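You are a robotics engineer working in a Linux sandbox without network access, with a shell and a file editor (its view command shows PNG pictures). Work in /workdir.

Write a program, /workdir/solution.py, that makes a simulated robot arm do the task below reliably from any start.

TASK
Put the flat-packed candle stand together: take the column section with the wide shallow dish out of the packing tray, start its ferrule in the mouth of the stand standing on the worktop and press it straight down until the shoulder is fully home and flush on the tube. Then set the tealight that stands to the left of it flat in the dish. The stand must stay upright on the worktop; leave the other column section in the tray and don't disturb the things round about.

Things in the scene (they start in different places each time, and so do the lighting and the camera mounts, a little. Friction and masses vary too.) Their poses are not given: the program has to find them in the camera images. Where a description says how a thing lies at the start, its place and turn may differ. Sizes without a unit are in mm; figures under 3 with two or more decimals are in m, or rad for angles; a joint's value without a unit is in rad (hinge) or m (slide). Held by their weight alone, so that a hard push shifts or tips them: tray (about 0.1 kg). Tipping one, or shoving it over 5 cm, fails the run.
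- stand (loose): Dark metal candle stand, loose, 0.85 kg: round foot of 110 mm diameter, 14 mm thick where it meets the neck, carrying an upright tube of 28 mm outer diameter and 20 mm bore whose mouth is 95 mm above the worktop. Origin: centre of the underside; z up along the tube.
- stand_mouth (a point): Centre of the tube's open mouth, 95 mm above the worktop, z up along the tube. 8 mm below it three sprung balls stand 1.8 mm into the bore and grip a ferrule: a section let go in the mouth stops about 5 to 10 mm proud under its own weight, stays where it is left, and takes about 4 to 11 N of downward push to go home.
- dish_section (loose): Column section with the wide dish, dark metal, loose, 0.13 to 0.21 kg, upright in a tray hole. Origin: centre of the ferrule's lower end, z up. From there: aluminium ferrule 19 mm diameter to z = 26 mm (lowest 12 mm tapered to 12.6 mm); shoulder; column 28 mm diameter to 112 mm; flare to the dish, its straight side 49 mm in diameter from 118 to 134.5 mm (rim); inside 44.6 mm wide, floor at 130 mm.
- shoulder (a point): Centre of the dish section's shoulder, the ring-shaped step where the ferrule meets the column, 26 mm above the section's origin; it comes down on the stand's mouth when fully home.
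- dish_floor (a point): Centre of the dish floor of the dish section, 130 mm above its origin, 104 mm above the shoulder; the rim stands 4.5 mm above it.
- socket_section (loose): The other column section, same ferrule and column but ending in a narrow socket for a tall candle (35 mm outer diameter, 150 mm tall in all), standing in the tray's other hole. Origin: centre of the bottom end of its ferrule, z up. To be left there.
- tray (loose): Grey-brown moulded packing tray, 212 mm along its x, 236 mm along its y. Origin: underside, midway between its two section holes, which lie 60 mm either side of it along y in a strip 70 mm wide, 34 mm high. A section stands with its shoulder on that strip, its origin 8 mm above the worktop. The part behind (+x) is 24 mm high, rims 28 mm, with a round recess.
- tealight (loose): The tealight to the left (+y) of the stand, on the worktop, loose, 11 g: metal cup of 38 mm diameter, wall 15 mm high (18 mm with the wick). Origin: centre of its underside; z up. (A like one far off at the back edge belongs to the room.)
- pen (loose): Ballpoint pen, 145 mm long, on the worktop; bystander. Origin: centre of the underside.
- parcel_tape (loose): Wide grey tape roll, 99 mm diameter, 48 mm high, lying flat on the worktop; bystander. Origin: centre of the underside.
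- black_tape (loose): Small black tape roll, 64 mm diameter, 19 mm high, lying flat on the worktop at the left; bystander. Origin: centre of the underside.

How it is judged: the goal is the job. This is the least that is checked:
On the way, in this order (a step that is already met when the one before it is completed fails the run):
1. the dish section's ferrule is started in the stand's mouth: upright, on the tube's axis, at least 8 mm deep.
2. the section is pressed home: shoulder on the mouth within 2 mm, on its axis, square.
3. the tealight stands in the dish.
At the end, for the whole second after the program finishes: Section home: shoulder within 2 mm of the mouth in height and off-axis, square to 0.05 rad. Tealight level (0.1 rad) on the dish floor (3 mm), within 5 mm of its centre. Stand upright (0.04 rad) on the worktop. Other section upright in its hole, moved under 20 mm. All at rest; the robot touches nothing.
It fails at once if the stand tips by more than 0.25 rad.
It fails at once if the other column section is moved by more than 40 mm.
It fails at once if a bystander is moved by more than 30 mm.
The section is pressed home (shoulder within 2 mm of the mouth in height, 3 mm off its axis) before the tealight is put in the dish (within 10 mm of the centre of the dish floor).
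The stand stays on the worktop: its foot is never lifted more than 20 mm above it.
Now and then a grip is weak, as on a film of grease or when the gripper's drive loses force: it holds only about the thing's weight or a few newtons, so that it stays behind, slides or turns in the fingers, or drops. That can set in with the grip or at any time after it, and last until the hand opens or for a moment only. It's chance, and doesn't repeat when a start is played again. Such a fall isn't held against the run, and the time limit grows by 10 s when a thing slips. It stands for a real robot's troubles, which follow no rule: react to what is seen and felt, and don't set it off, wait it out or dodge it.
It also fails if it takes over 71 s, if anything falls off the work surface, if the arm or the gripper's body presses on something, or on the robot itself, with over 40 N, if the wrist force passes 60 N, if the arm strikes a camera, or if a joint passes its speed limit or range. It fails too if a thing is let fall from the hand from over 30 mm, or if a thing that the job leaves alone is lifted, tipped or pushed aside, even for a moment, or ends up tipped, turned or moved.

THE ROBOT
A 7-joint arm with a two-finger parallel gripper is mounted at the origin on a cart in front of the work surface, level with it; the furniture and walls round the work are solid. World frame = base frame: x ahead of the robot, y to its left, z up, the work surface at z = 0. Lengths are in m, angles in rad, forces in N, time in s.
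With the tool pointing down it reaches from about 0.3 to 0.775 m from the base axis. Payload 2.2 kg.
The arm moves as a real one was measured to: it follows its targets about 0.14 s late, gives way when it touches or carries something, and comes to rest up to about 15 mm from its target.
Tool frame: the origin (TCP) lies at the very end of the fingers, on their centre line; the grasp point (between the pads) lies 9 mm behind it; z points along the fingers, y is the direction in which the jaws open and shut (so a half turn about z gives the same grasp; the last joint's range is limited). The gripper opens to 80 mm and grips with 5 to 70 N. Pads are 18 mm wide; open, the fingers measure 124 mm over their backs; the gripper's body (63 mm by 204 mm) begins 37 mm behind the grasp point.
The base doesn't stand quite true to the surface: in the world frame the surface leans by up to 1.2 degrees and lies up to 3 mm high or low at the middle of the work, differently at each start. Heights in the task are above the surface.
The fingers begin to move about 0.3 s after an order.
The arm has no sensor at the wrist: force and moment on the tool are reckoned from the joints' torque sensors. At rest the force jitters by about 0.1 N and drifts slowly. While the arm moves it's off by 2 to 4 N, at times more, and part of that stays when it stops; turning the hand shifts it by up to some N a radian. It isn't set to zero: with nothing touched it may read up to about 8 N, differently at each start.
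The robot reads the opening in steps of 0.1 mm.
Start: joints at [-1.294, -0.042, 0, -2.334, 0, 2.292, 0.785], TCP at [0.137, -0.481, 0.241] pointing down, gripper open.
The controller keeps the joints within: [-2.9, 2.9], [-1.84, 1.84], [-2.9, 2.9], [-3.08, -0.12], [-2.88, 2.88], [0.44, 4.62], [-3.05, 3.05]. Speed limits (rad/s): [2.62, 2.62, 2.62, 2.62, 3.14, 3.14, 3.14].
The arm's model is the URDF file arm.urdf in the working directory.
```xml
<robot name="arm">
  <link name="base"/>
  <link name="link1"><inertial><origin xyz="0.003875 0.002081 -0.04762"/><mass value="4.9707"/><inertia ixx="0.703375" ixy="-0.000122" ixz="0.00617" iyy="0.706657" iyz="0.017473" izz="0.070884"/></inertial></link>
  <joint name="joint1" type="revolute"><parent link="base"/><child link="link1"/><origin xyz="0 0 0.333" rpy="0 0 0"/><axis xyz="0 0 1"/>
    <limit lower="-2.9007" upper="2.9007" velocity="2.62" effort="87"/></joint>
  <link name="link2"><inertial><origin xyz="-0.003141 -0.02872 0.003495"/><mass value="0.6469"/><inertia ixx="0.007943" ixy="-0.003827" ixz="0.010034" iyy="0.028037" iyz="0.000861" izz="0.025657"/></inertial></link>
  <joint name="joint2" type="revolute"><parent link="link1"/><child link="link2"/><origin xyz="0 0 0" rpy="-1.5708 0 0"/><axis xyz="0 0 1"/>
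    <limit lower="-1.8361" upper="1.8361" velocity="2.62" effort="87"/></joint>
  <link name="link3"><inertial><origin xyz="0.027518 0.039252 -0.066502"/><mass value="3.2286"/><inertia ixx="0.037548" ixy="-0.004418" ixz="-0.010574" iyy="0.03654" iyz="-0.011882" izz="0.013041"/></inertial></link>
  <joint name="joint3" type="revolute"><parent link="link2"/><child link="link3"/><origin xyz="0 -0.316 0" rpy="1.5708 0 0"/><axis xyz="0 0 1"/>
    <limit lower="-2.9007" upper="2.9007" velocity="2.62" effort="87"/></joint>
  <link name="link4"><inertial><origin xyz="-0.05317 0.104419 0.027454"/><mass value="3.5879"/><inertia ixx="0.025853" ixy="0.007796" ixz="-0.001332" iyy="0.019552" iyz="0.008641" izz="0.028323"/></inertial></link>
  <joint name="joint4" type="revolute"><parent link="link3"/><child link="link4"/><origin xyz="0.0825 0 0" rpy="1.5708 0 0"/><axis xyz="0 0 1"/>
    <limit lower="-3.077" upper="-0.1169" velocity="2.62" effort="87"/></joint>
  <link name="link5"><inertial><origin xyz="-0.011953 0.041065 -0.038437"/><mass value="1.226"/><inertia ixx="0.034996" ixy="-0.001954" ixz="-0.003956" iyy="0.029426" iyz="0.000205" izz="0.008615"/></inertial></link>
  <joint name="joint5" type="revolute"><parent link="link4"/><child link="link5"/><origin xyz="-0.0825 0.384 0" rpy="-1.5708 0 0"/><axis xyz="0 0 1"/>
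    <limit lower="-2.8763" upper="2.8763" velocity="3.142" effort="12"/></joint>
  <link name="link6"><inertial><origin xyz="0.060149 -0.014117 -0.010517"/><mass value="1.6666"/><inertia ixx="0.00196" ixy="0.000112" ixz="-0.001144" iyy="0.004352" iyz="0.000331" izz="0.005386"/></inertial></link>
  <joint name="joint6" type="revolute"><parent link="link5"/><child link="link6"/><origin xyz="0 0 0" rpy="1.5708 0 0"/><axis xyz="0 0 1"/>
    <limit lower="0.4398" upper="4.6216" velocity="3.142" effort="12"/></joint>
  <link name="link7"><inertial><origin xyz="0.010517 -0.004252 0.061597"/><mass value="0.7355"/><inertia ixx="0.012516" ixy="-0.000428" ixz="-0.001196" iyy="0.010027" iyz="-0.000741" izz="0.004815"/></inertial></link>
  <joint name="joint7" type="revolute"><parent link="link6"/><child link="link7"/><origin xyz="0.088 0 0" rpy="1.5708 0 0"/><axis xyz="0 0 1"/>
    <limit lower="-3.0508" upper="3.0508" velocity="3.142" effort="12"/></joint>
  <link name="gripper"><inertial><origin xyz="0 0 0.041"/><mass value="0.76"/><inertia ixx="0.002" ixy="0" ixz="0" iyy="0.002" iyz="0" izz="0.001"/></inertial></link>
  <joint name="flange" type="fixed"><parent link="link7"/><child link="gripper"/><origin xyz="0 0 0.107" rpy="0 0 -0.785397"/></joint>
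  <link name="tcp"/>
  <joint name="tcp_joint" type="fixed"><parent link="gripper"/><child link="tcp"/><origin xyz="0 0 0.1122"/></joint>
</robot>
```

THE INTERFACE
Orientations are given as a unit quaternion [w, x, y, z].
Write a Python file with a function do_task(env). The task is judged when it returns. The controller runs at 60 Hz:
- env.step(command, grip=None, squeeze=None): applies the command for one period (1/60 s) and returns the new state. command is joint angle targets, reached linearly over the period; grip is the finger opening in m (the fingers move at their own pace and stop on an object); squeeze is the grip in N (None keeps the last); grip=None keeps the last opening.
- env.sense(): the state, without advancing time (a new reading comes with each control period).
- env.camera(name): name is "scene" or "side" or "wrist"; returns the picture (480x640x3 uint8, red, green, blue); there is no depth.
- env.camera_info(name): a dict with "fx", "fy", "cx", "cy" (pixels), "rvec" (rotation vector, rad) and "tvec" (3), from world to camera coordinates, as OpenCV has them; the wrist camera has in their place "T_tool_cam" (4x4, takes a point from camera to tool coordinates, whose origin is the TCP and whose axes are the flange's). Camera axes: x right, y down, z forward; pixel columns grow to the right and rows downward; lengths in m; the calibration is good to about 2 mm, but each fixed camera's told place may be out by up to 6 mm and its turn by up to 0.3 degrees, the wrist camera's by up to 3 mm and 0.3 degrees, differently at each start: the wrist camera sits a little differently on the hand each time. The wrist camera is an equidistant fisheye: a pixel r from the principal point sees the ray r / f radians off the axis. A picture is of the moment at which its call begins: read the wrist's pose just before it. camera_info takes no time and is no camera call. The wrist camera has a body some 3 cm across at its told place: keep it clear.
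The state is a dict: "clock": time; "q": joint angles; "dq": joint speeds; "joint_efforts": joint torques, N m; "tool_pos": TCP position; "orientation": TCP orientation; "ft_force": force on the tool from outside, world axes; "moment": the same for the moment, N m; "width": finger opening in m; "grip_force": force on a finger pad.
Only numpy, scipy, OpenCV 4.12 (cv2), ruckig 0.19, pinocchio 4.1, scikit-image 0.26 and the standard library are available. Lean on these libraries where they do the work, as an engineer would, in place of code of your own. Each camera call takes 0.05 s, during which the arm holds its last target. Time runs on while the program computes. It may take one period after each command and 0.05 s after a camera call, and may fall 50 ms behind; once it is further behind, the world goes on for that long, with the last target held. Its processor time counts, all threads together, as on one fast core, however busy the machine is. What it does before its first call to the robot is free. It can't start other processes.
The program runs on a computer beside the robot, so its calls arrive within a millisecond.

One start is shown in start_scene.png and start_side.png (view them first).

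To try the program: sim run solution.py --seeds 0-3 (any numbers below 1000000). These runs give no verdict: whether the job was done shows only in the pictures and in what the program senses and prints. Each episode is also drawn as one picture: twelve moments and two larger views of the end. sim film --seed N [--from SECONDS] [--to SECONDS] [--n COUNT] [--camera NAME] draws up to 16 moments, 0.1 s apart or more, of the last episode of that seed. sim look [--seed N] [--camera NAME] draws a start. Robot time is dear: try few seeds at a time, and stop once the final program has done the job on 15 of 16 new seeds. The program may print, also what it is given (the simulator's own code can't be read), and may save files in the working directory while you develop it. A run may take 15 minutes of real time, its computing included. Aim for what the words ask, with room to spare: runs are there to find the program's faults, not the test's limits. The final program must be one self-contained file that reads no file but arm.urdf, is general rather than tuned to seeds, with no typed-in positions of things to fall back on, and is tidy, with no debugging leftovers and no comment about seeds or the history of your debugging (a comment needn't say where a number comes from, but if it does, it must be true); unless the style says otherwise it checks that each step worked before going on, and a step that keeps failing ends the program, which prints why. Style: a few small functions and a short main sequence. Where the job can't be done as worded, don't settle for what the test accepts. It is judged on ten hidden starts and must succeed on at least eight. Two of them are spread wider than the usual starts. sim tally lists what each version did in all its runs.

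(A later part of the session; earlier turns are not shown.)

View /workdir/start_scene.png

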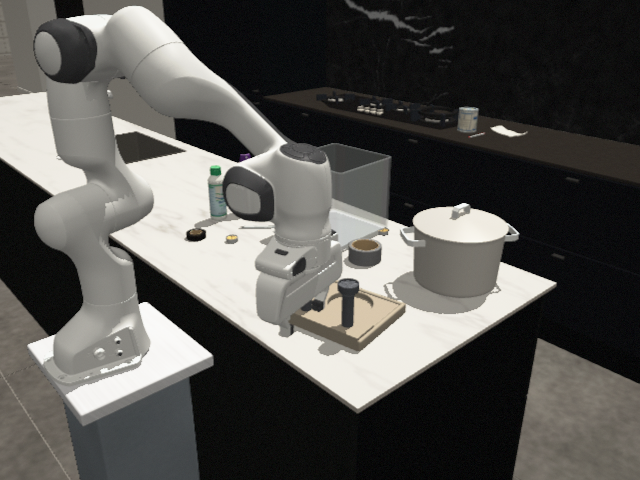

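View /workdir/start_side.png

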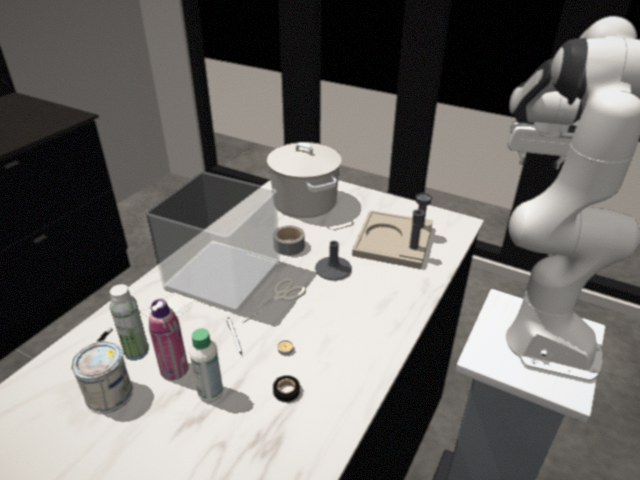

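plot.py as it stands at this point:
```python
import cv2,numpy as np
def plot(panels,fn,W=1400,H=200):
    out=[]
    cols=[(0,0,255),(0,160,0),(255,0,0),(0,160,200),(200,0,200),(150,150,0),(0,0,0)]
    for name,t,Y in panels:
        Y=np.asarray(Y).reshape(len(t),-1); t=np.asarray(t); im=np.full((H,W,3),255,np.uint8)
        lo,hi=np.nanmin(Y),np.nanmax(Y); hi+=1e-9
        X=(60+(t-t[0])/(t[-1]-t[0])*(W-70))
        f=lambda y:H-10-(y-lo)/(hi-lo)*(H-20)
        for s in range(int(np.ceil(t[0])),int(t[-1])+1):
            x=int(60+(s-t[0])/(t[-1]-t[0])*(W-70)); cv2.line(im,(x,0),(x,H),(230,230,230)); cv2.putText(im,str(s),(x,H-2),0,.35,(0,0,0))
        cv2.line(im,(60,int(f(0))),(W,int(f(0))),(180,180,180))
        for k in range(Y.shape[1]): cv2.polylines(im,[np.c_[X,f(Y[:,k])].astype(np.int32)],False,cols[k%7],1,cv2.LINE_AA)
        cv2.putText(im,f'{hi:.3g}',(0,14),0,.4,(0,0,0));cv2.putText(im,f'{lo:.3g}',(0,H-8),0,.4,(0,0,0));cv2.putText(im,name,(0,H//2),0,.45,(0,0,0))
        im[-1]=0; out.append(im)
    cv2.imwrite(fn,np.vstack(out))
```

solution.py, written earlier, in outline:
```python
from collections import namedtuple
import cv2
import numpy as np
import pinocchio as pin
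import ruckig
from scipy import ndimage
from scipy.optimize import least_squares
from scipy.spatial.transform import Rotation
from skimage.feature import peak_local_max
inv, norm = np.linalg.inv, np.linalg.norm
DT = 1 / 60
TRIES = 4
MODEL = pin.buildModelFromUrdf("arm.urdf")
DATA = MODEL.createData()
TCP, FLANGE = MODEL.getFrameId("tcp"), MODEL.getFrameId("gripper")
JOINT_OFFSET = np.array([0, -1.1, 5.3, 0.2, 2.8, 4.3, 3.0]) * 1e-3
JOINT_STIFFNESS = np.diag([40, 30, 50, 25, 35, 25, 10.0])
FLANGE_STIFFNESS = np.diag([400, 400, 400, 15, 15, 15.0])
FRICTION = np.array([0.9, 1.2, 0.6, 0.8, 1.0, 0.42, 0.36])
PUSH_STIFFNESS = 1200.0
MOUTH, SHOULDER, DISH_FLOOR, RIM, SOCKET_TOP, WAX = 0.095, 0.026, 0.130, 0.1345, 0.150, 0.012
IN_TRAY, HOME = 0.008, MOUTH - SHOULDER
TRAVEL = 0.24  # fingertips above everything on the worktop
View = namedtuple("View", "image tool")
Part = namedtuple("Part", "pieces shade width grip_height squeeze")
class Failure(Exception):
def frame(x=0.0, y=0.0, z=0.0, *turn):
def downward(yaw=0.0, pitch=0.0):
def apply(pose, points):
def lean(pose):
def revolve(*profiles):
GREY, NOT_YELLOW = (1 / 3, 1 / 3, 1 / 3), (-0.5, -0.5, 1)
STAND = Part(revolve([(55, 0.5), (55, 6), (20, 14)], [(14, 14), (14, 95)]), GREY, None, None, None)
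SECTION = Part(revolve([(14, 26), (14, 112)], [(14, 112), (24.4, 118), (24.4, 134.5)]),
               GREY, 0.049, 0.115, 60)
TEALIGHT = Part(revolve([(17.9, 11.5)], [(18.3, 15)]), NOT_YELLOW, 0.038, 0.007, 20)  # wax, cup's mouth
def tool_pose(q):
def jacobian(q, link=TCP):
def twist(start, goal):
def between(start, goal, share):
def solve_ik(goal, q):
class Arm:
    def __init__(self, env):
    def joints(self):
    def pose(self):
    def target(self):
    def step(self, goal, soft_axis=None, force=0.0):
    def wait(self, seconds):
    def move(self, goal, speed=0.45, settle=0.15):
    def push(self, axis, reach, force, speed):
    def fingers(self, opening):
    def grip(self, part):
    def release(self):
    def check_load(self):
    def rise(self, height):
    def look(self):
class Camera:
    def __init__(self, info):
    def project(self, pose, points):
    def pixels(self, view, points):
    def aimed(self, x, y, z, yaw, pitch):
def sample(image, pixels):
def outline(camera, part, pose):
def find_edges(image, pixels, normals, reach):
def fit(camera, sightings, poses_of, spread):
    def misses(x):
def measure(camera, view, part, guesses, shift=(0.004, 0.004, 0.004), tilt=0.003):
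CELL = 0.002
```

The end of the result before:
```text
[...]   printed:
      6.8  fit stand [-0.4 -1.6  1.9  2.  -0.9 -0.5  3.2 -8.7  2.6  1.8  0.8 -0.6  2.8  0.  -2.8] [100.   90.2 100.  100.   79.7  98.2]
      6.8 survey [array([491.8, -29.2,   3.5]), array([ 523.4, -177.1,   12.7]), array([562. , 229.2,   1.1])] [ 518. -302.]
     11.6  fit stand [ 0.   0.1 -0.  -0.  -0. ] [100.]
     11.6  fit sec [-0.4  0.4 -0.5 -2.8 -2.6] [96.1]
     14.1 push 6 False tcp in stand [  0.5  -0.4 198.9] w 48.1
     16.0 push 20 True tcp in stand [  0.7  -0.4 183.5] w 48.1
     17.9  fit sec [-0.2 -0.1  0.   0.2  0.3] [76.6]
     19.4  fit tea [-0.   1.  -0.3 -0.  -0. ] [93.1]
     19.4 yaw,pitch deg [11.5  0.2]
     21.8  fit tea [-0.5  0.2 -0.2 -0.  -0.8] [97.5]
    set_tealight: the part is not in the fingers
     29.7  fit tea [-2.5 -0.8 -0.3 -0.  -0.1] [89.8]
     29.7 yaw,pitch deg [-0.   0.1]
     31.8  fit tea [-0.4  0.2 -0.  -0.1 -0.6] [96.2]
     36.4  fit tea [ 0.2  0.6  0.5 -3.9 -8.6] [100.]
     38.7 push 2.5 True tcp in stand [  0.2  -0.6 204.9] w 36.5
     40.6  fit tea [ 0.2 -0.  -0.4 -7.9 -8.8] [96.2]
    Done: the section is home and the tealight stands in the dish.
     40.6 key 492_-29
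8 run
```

```bash
cd /workdir; cat > slips.py <<'E'
import pickle,glob,numpy as np,sys
for f in sorted(glob.glob('data/r_*')):
    d,log,V=pickle.load(open(f,'rb'));g=lambda k:np.array([l[4][k] for l in log]);t,w,F,p=g('clock'),g('width'),g('grip_force'),g('tool_pos')
    on=np.flatnonzero((F[1:]>3)&(F[:-1]<=3))+1;off=np.flatnonzero((F[1:]<=3)&(F[:-1]>3))+1
    o=[]
    for a in on:
        b=off[off>a];b=b[0] if len(b) else len(t)-1;s=slice(a+4,max(a+5,b-3))
        if w[a]>.01 and b-a>0:o.append(f'[{t[a]:.1f}+{t[b]-t[a]:.1f} F{F[s].min():.0f}-{F[s].max():.0f} w{w[s].min()*1e3:.1f}-{w[s].max()*1e3:.1f} z{p[b,2]*1e3:.0f}]')
    print(f[7:-4],*o)
E
python3 slips.py; python3 - <<'E'
import pickle,numpy as np,cv2
from plot import plot
P=[]
for k,a,b in[('560_39',22,28),('492_-29',22,28),('446_-60',23,29)]:
    d,log,V=pickle.load(open(f'data/r_{k}.pkl','rb'));log=[l for l in log if a<l[4]['clock']<b];g=lambda k:np.array([l[4][k] for l in log])
    P+=[(k,g('clock'),np.c_[g('width')*1e3,g('grip_force'),g('tool_pos')[:,2]*200])]
plot(P,'m.png')
im=[]
for k,i in[('411_119',5),('482_-23',2),('533_-77',5),('446_-60',8),('411_119',7),('446_-60',7)]:
    im.append(pickle.load(open(f'data/r_{k}.pkl','rb'))[2][i][1][...,::-1])
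cv2.imwrite('m0.png',np.vstack([np.hstack(im[:3]),np.hstack(im[3:])]))
E
```

View /workdir/m.png

View /workdir/m0.png

```text
411_119 [9.6+7.6 F60-60 w47.9-47.9 z179] [25.1+5.1 F20-22 w37.0-37.0 z199]
446_-60 [9.2+7.2 F60-60 w48.1-48.1 z184] [24.4+0.9 F20-20 w36.8-36.8 z193] [25.3+4.8 F20-20 w36.5-36.5 z209]
465_86 [9.3+8.4 F60-60 w47.9-48.1 z189] [25.6+5.2 F20-20 w36.8-36.8 z211]
482_-23 [9.3+7.3 F60-60 w48.1-48.1 z186] [23.6+5.2 F20-20 w36.5-36.5 z208]
482_92 [10.0+8.6 F60-60 w48.1-48.1 z184] [26.1+5.1 F20-20 w37.0-37.0 z205]
492_-29 [9.1+7.2 F60-60 w48.1-48.1 z187] [23.7+0.2 F20-20 w36.5-36.5 z9] [33.7+5.4 F20-20 w36.5-36.5 z208]
502_53 [9.4+7.4 F60-60 w47.9-47.9 z181] [23.8+5.2 F20-20 w36.7-36.7 z203]
504_90 [9.4+7.5 F60-60 w48.1-48.1 z184] [23.8+5.2 F20-20 w36.8-36.8 z206]
505_97 [9.6+8.3 F60-60 w48.1-48.1 z184] [25.9+1.0 F20-20 w36.2-36.4 z227] [26.9+4.4 F20-20 w36.1-36.1 z208]
533_-77 [9.7+8.3 F60-60 w47.9-47.9 z180] [26.5+5.5 F20-20 w36.6-36.6 z202]
552_-48 [9.4+6.9 F60-60 w47.9-47.9 z186] [22.1+0.0 F0-0 w58.0-58.0 z6] [22.9+4.6 F20-22 w36.5-36.6 z207]
553_-3 [9.9+8.6 F60-60 w47.9-47.9 z183] [25.9+5.1 F20-20 w36.0-36.0 z205]
557_65 [9.2+7.3 F60-60 w48.1-48.1 z186] [23.4+5.1 F20-20 w36.0-36.0 z207]
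560_39 [9.4+7.4 F60-60 w48.1-48.1 z184] [23.9+0.2 F20-20 w36.5-36.5 z7] [34.0+5.4 F20-20 w36.5-36.5 z206]
591_3 [9.0+6.4 F60-60 w47.9-47.9 z184] [20.6+0.0 F0-0 w58.0-58.0 z3] [21.4+4.4 F20-22 w36.6-36.6 z205]
616_-29 [9.5+7.5 F60-60 w48.1-48.1 z185] [24.9+5.3 F20-20 w36.6-36.6 z207]
630_-49 [9.7+7.5 F69-72 w47.7-47.7 z186] [24.6+5.3 F19-20 w36.0-36.2 z208]
```

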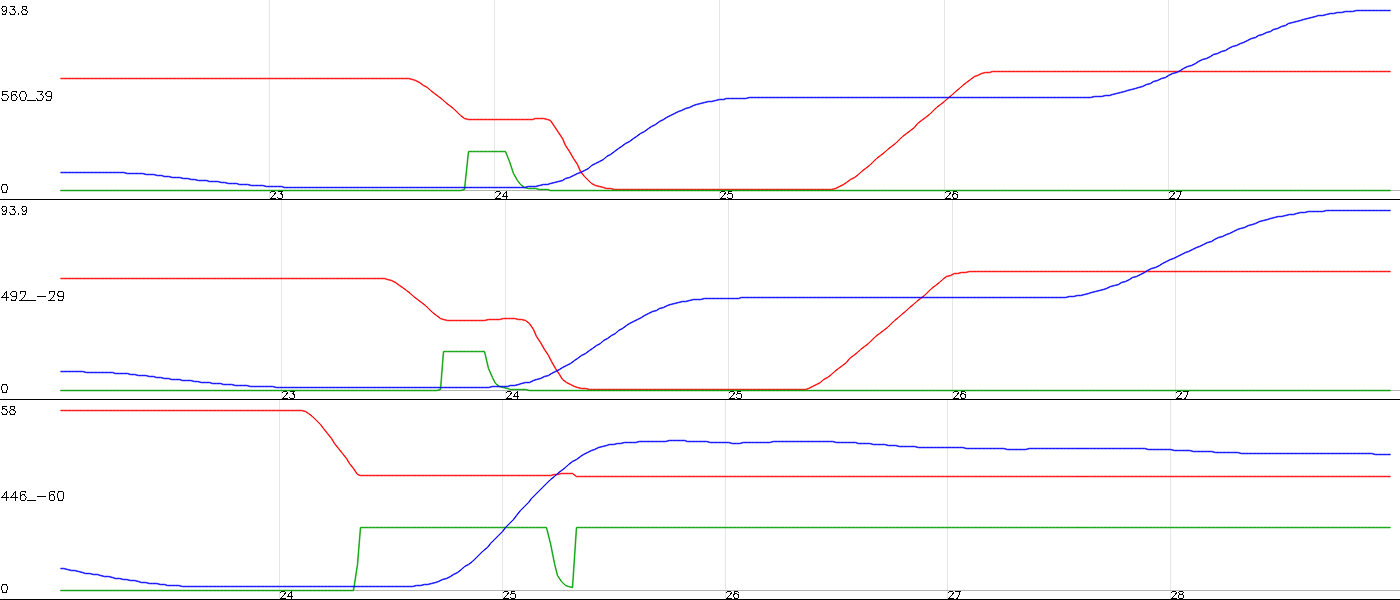

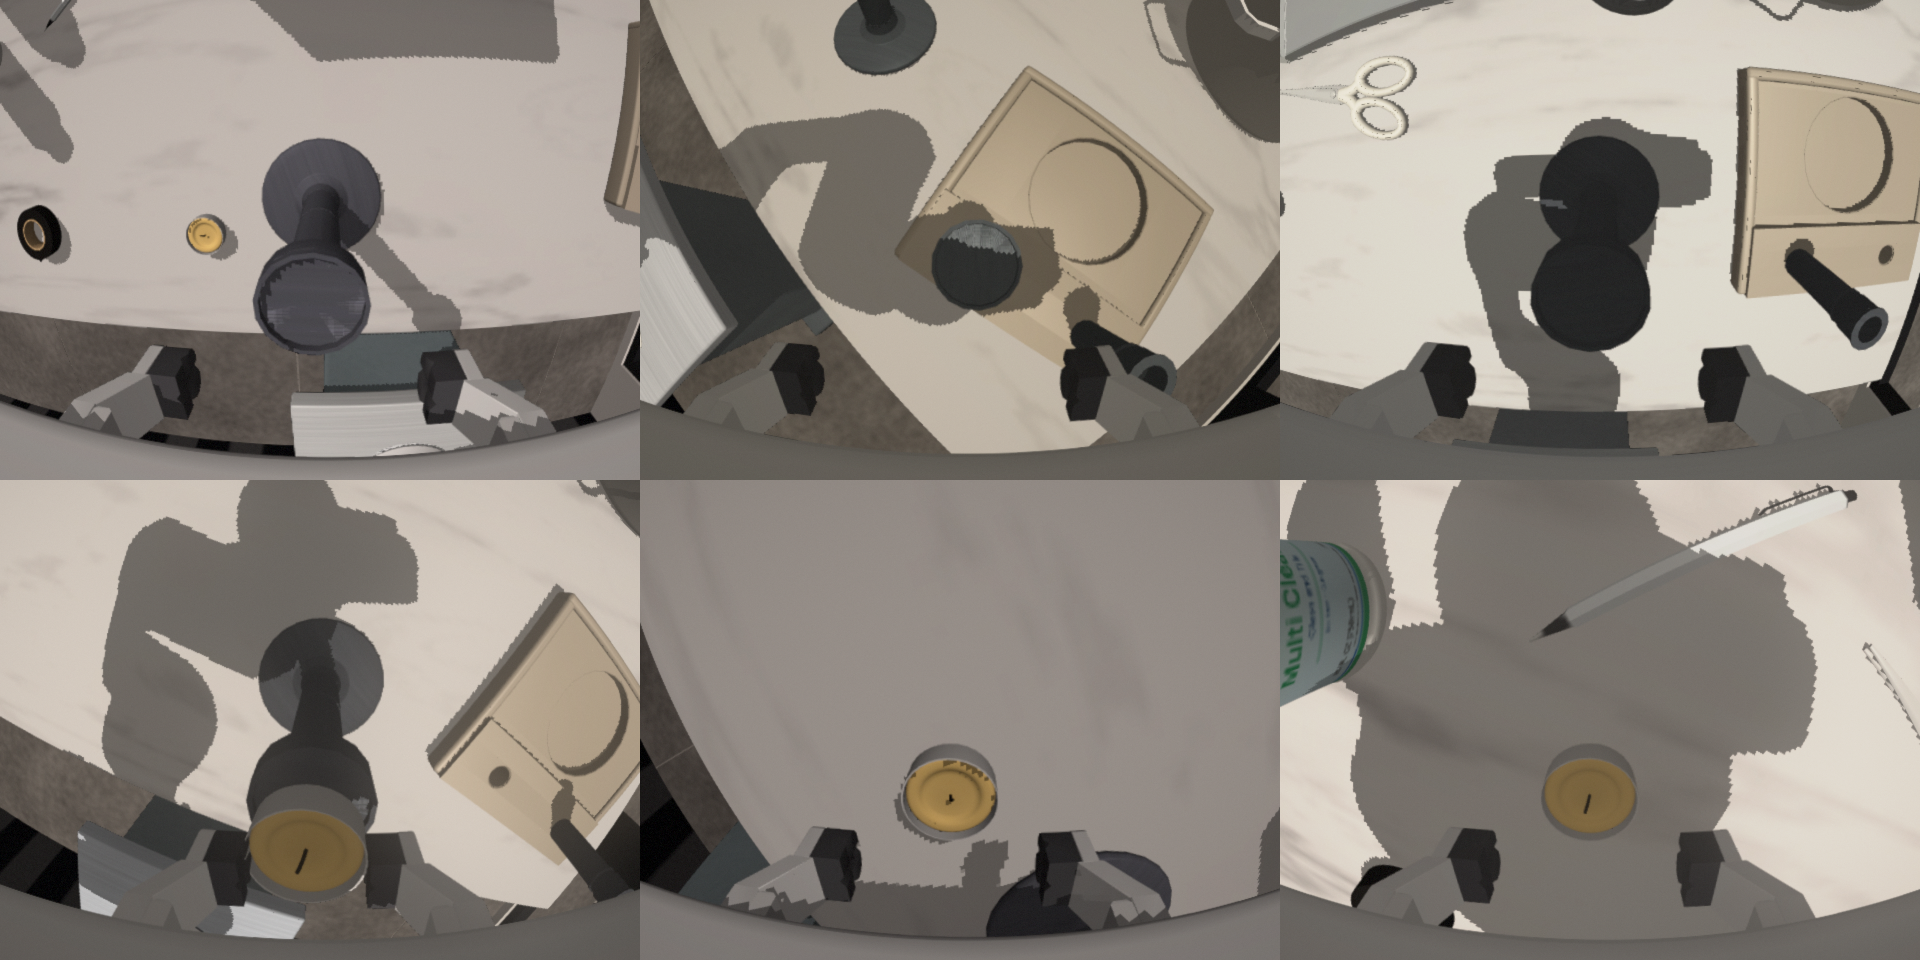

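```bash
cd /workdir; cat > off2.py <<'E'
import pickle,glob,solution as S,numpy as np
from solution import *
np.set_printoptions(precision=1,suppress=True,linewidth=200)
R=[pickle.load(open(f,'rb')) for f in sorted(glob.glob('data/r_*'))]
for sh in[GREY,(1,0,0),(1,.2,-.4),(1.2,.2,-.7)]:
  P=SECTION._replace(shade=sh);o=[]
  for d,log,V in R:
    c=Camera(d['info']);c.mount=d['mount'];V=[View(v[1].astype(np.float32),v[2]) for v in V];r=[]
    p=inv(d['surface'])@V[3].tool;g=d['surface']@frame(*p[:2,3],IN_TRAY)
    for v,gg in[(V[2],g),(V[3],g),(V[5],d['stand']@frame(z=HOME))]:
        seen=inv(v.tool@c.mount)@gg
        x,m=S.fit(c,[(P,v)],lambda x:[seen@frame(*x)],np.array([.004]*3));r+=[m[0]*100,x[2]*1e3]
    o.append(r)
  o=np.array(o);print(sh);print(o.T)
E
python3 off2.py
```

```text
(0.3333333333333333, 0.3333333333333333, 0.3333333333333333)
[[100.  100.   95.9  63.9  80.   78.4  85.9  83.8  98.6  87.1  98.6  98.6  72.6  97.3  73.6  88.7 100. ]
 [ -0.   -0.1   0.2   0.4   0.2  -0.1   1.    0.4   0.1   0.1   0.1   0.5   0.3   0.   -5.5   0.4  -0. ]
 [100.  100.   99.1 100.  100.   98.2  99.  100.   99.1 100.  100.   69.4  97.2  98.1  99.1 100.  100. ]
 [ -0.1   0.1   0.   -0.1  -0.2   0.1  -0.1   0.1  -0.1   0.1   0.   -2.1  -0.1  -0.   -0.1  -0.2  -0.1]
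 [ 62.6  91.7  85.5  86.1  89.9  76.6  90.8  90.9  90.   70.   80.5  89.8  79.1  85.5  82.5  72.5  88. ]
 [ -3.7  -0.1   0.4   0.2  -0.3   0.   -0.2   0.2   0.5   0.5   0.3   0.7   0.3   0.1   0.2   0.5   0.4]]
(1, 0, 0)
[[100.  100.   97.3  94.4  97.1  87.8  85.9  90.5  98.6  87.1  98.6  98.6  80.8 100.   98.6  94.4 100. ]
 [ -0.1  -0.2   0.1   0.3   0.1  -0.1   1.    0.3   0.1  -0.    0.    0.4   0.2  -0.    0.2   0.3  -0.1]
 [100.  100.   99.1 100.  100.   98.2  99.  100.   99.1 100.  100.   68.4  98.1  98.1  98.1 100.  100. ]
 [ -0.1   0.1   0.   -0.1  -0.2   0.   -0.1  -0.   -0.1   0.1   0.   -2.1  -0.1  -0.   -0.1  -0.2  -0.1]
 [ 52.3  91.7  85.5  88.   89.1  78.4  89.9  91.8  90.   70.   81.4  89.8  79.1  88.2  81.6  73.4  88.1]
 [ -3.   -0.1   0.4   0.1  -0.3   0.   -0.2   0.2   0.5   0.5   0.3   0.6   0.2   0.1   0.2   0.5   0.4]]
(1, 0.2, -0.4)
[[100.  100.   98.6  94.4  98.6  93.2  88.7  90.5  98.6  88.6 100.   98.6  82.2 100.   98.6  95.8 100. ]
 [ -0.2  -0.2  -0.    0.2   0.1   0.    0.8   0.3   0.1  -0.   -0.    0.3   0.2  -0.1   0.2   0.3  -0.1]
 [100.  100.   99.1 100.  100.   97.3  99.  100.   99.1  99.  100.   67.3  98.1  99.1  98.1 100.  100. ]
 [ -0.2   0.1  -0.   -0.1  -0.2   0.   -0.2  -0.   -0.2   0.    0.   -2.2  -0.2  -0.   -0.1  -0.2  -0.1]
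 [ 82.4  91.7  84.5  87.   89.1  74.8  88.1  91.   89.1  70.   80.5  89.8  75.5  84.5  77.2  71.6  86.2]
 [ -0.4  -0.1   0.3   0.1  -0.3   0.   -0.2   0.2   0.4   0.4   0.2   0.6   0.2   0.1   0.2   0.5   0.4]]
(1.2, 0.2, -0.7)
[[100.  100.   98.6  94.4  98.6  97.3  91.5  90.5  98.6 100.  100.   98.6  83.6 100.  100.   98.6 100. ]
 [ -0.2  -0.2  -0.    0.2  -0.   -0.1   0.7   0.2   0.    0.1  -0.1   0.3   0.2  -0.1   0.2   0.1  -0.2]
 [100.  100.   99.1 100.  100.   97.3  99.  100.   99.1  99.  100.   68.4  98.1  99.1  98.1 100.  100. ]
 [ -0.2   0.1  -0.   -0.2  -0.2  -0.   -0.2  -0.   -0.2  -0.    0.   -2.2  -0.2  -0.   -0.1  -0.2  -0.1]
 [ 78.7  91.7  84.5  87.   89.1  74.8  87.2  90.9  89.1  70.   79.6  89.8  73.4  84.5  76.3  71.6  85.3]
 [ -0.4  -0.1   0.3   0.1  -0.3   0.   -0.2   0.2   0.4   0.4   0.2   0.6   0.1   0.1   0.2   0.5   0.4]]
```

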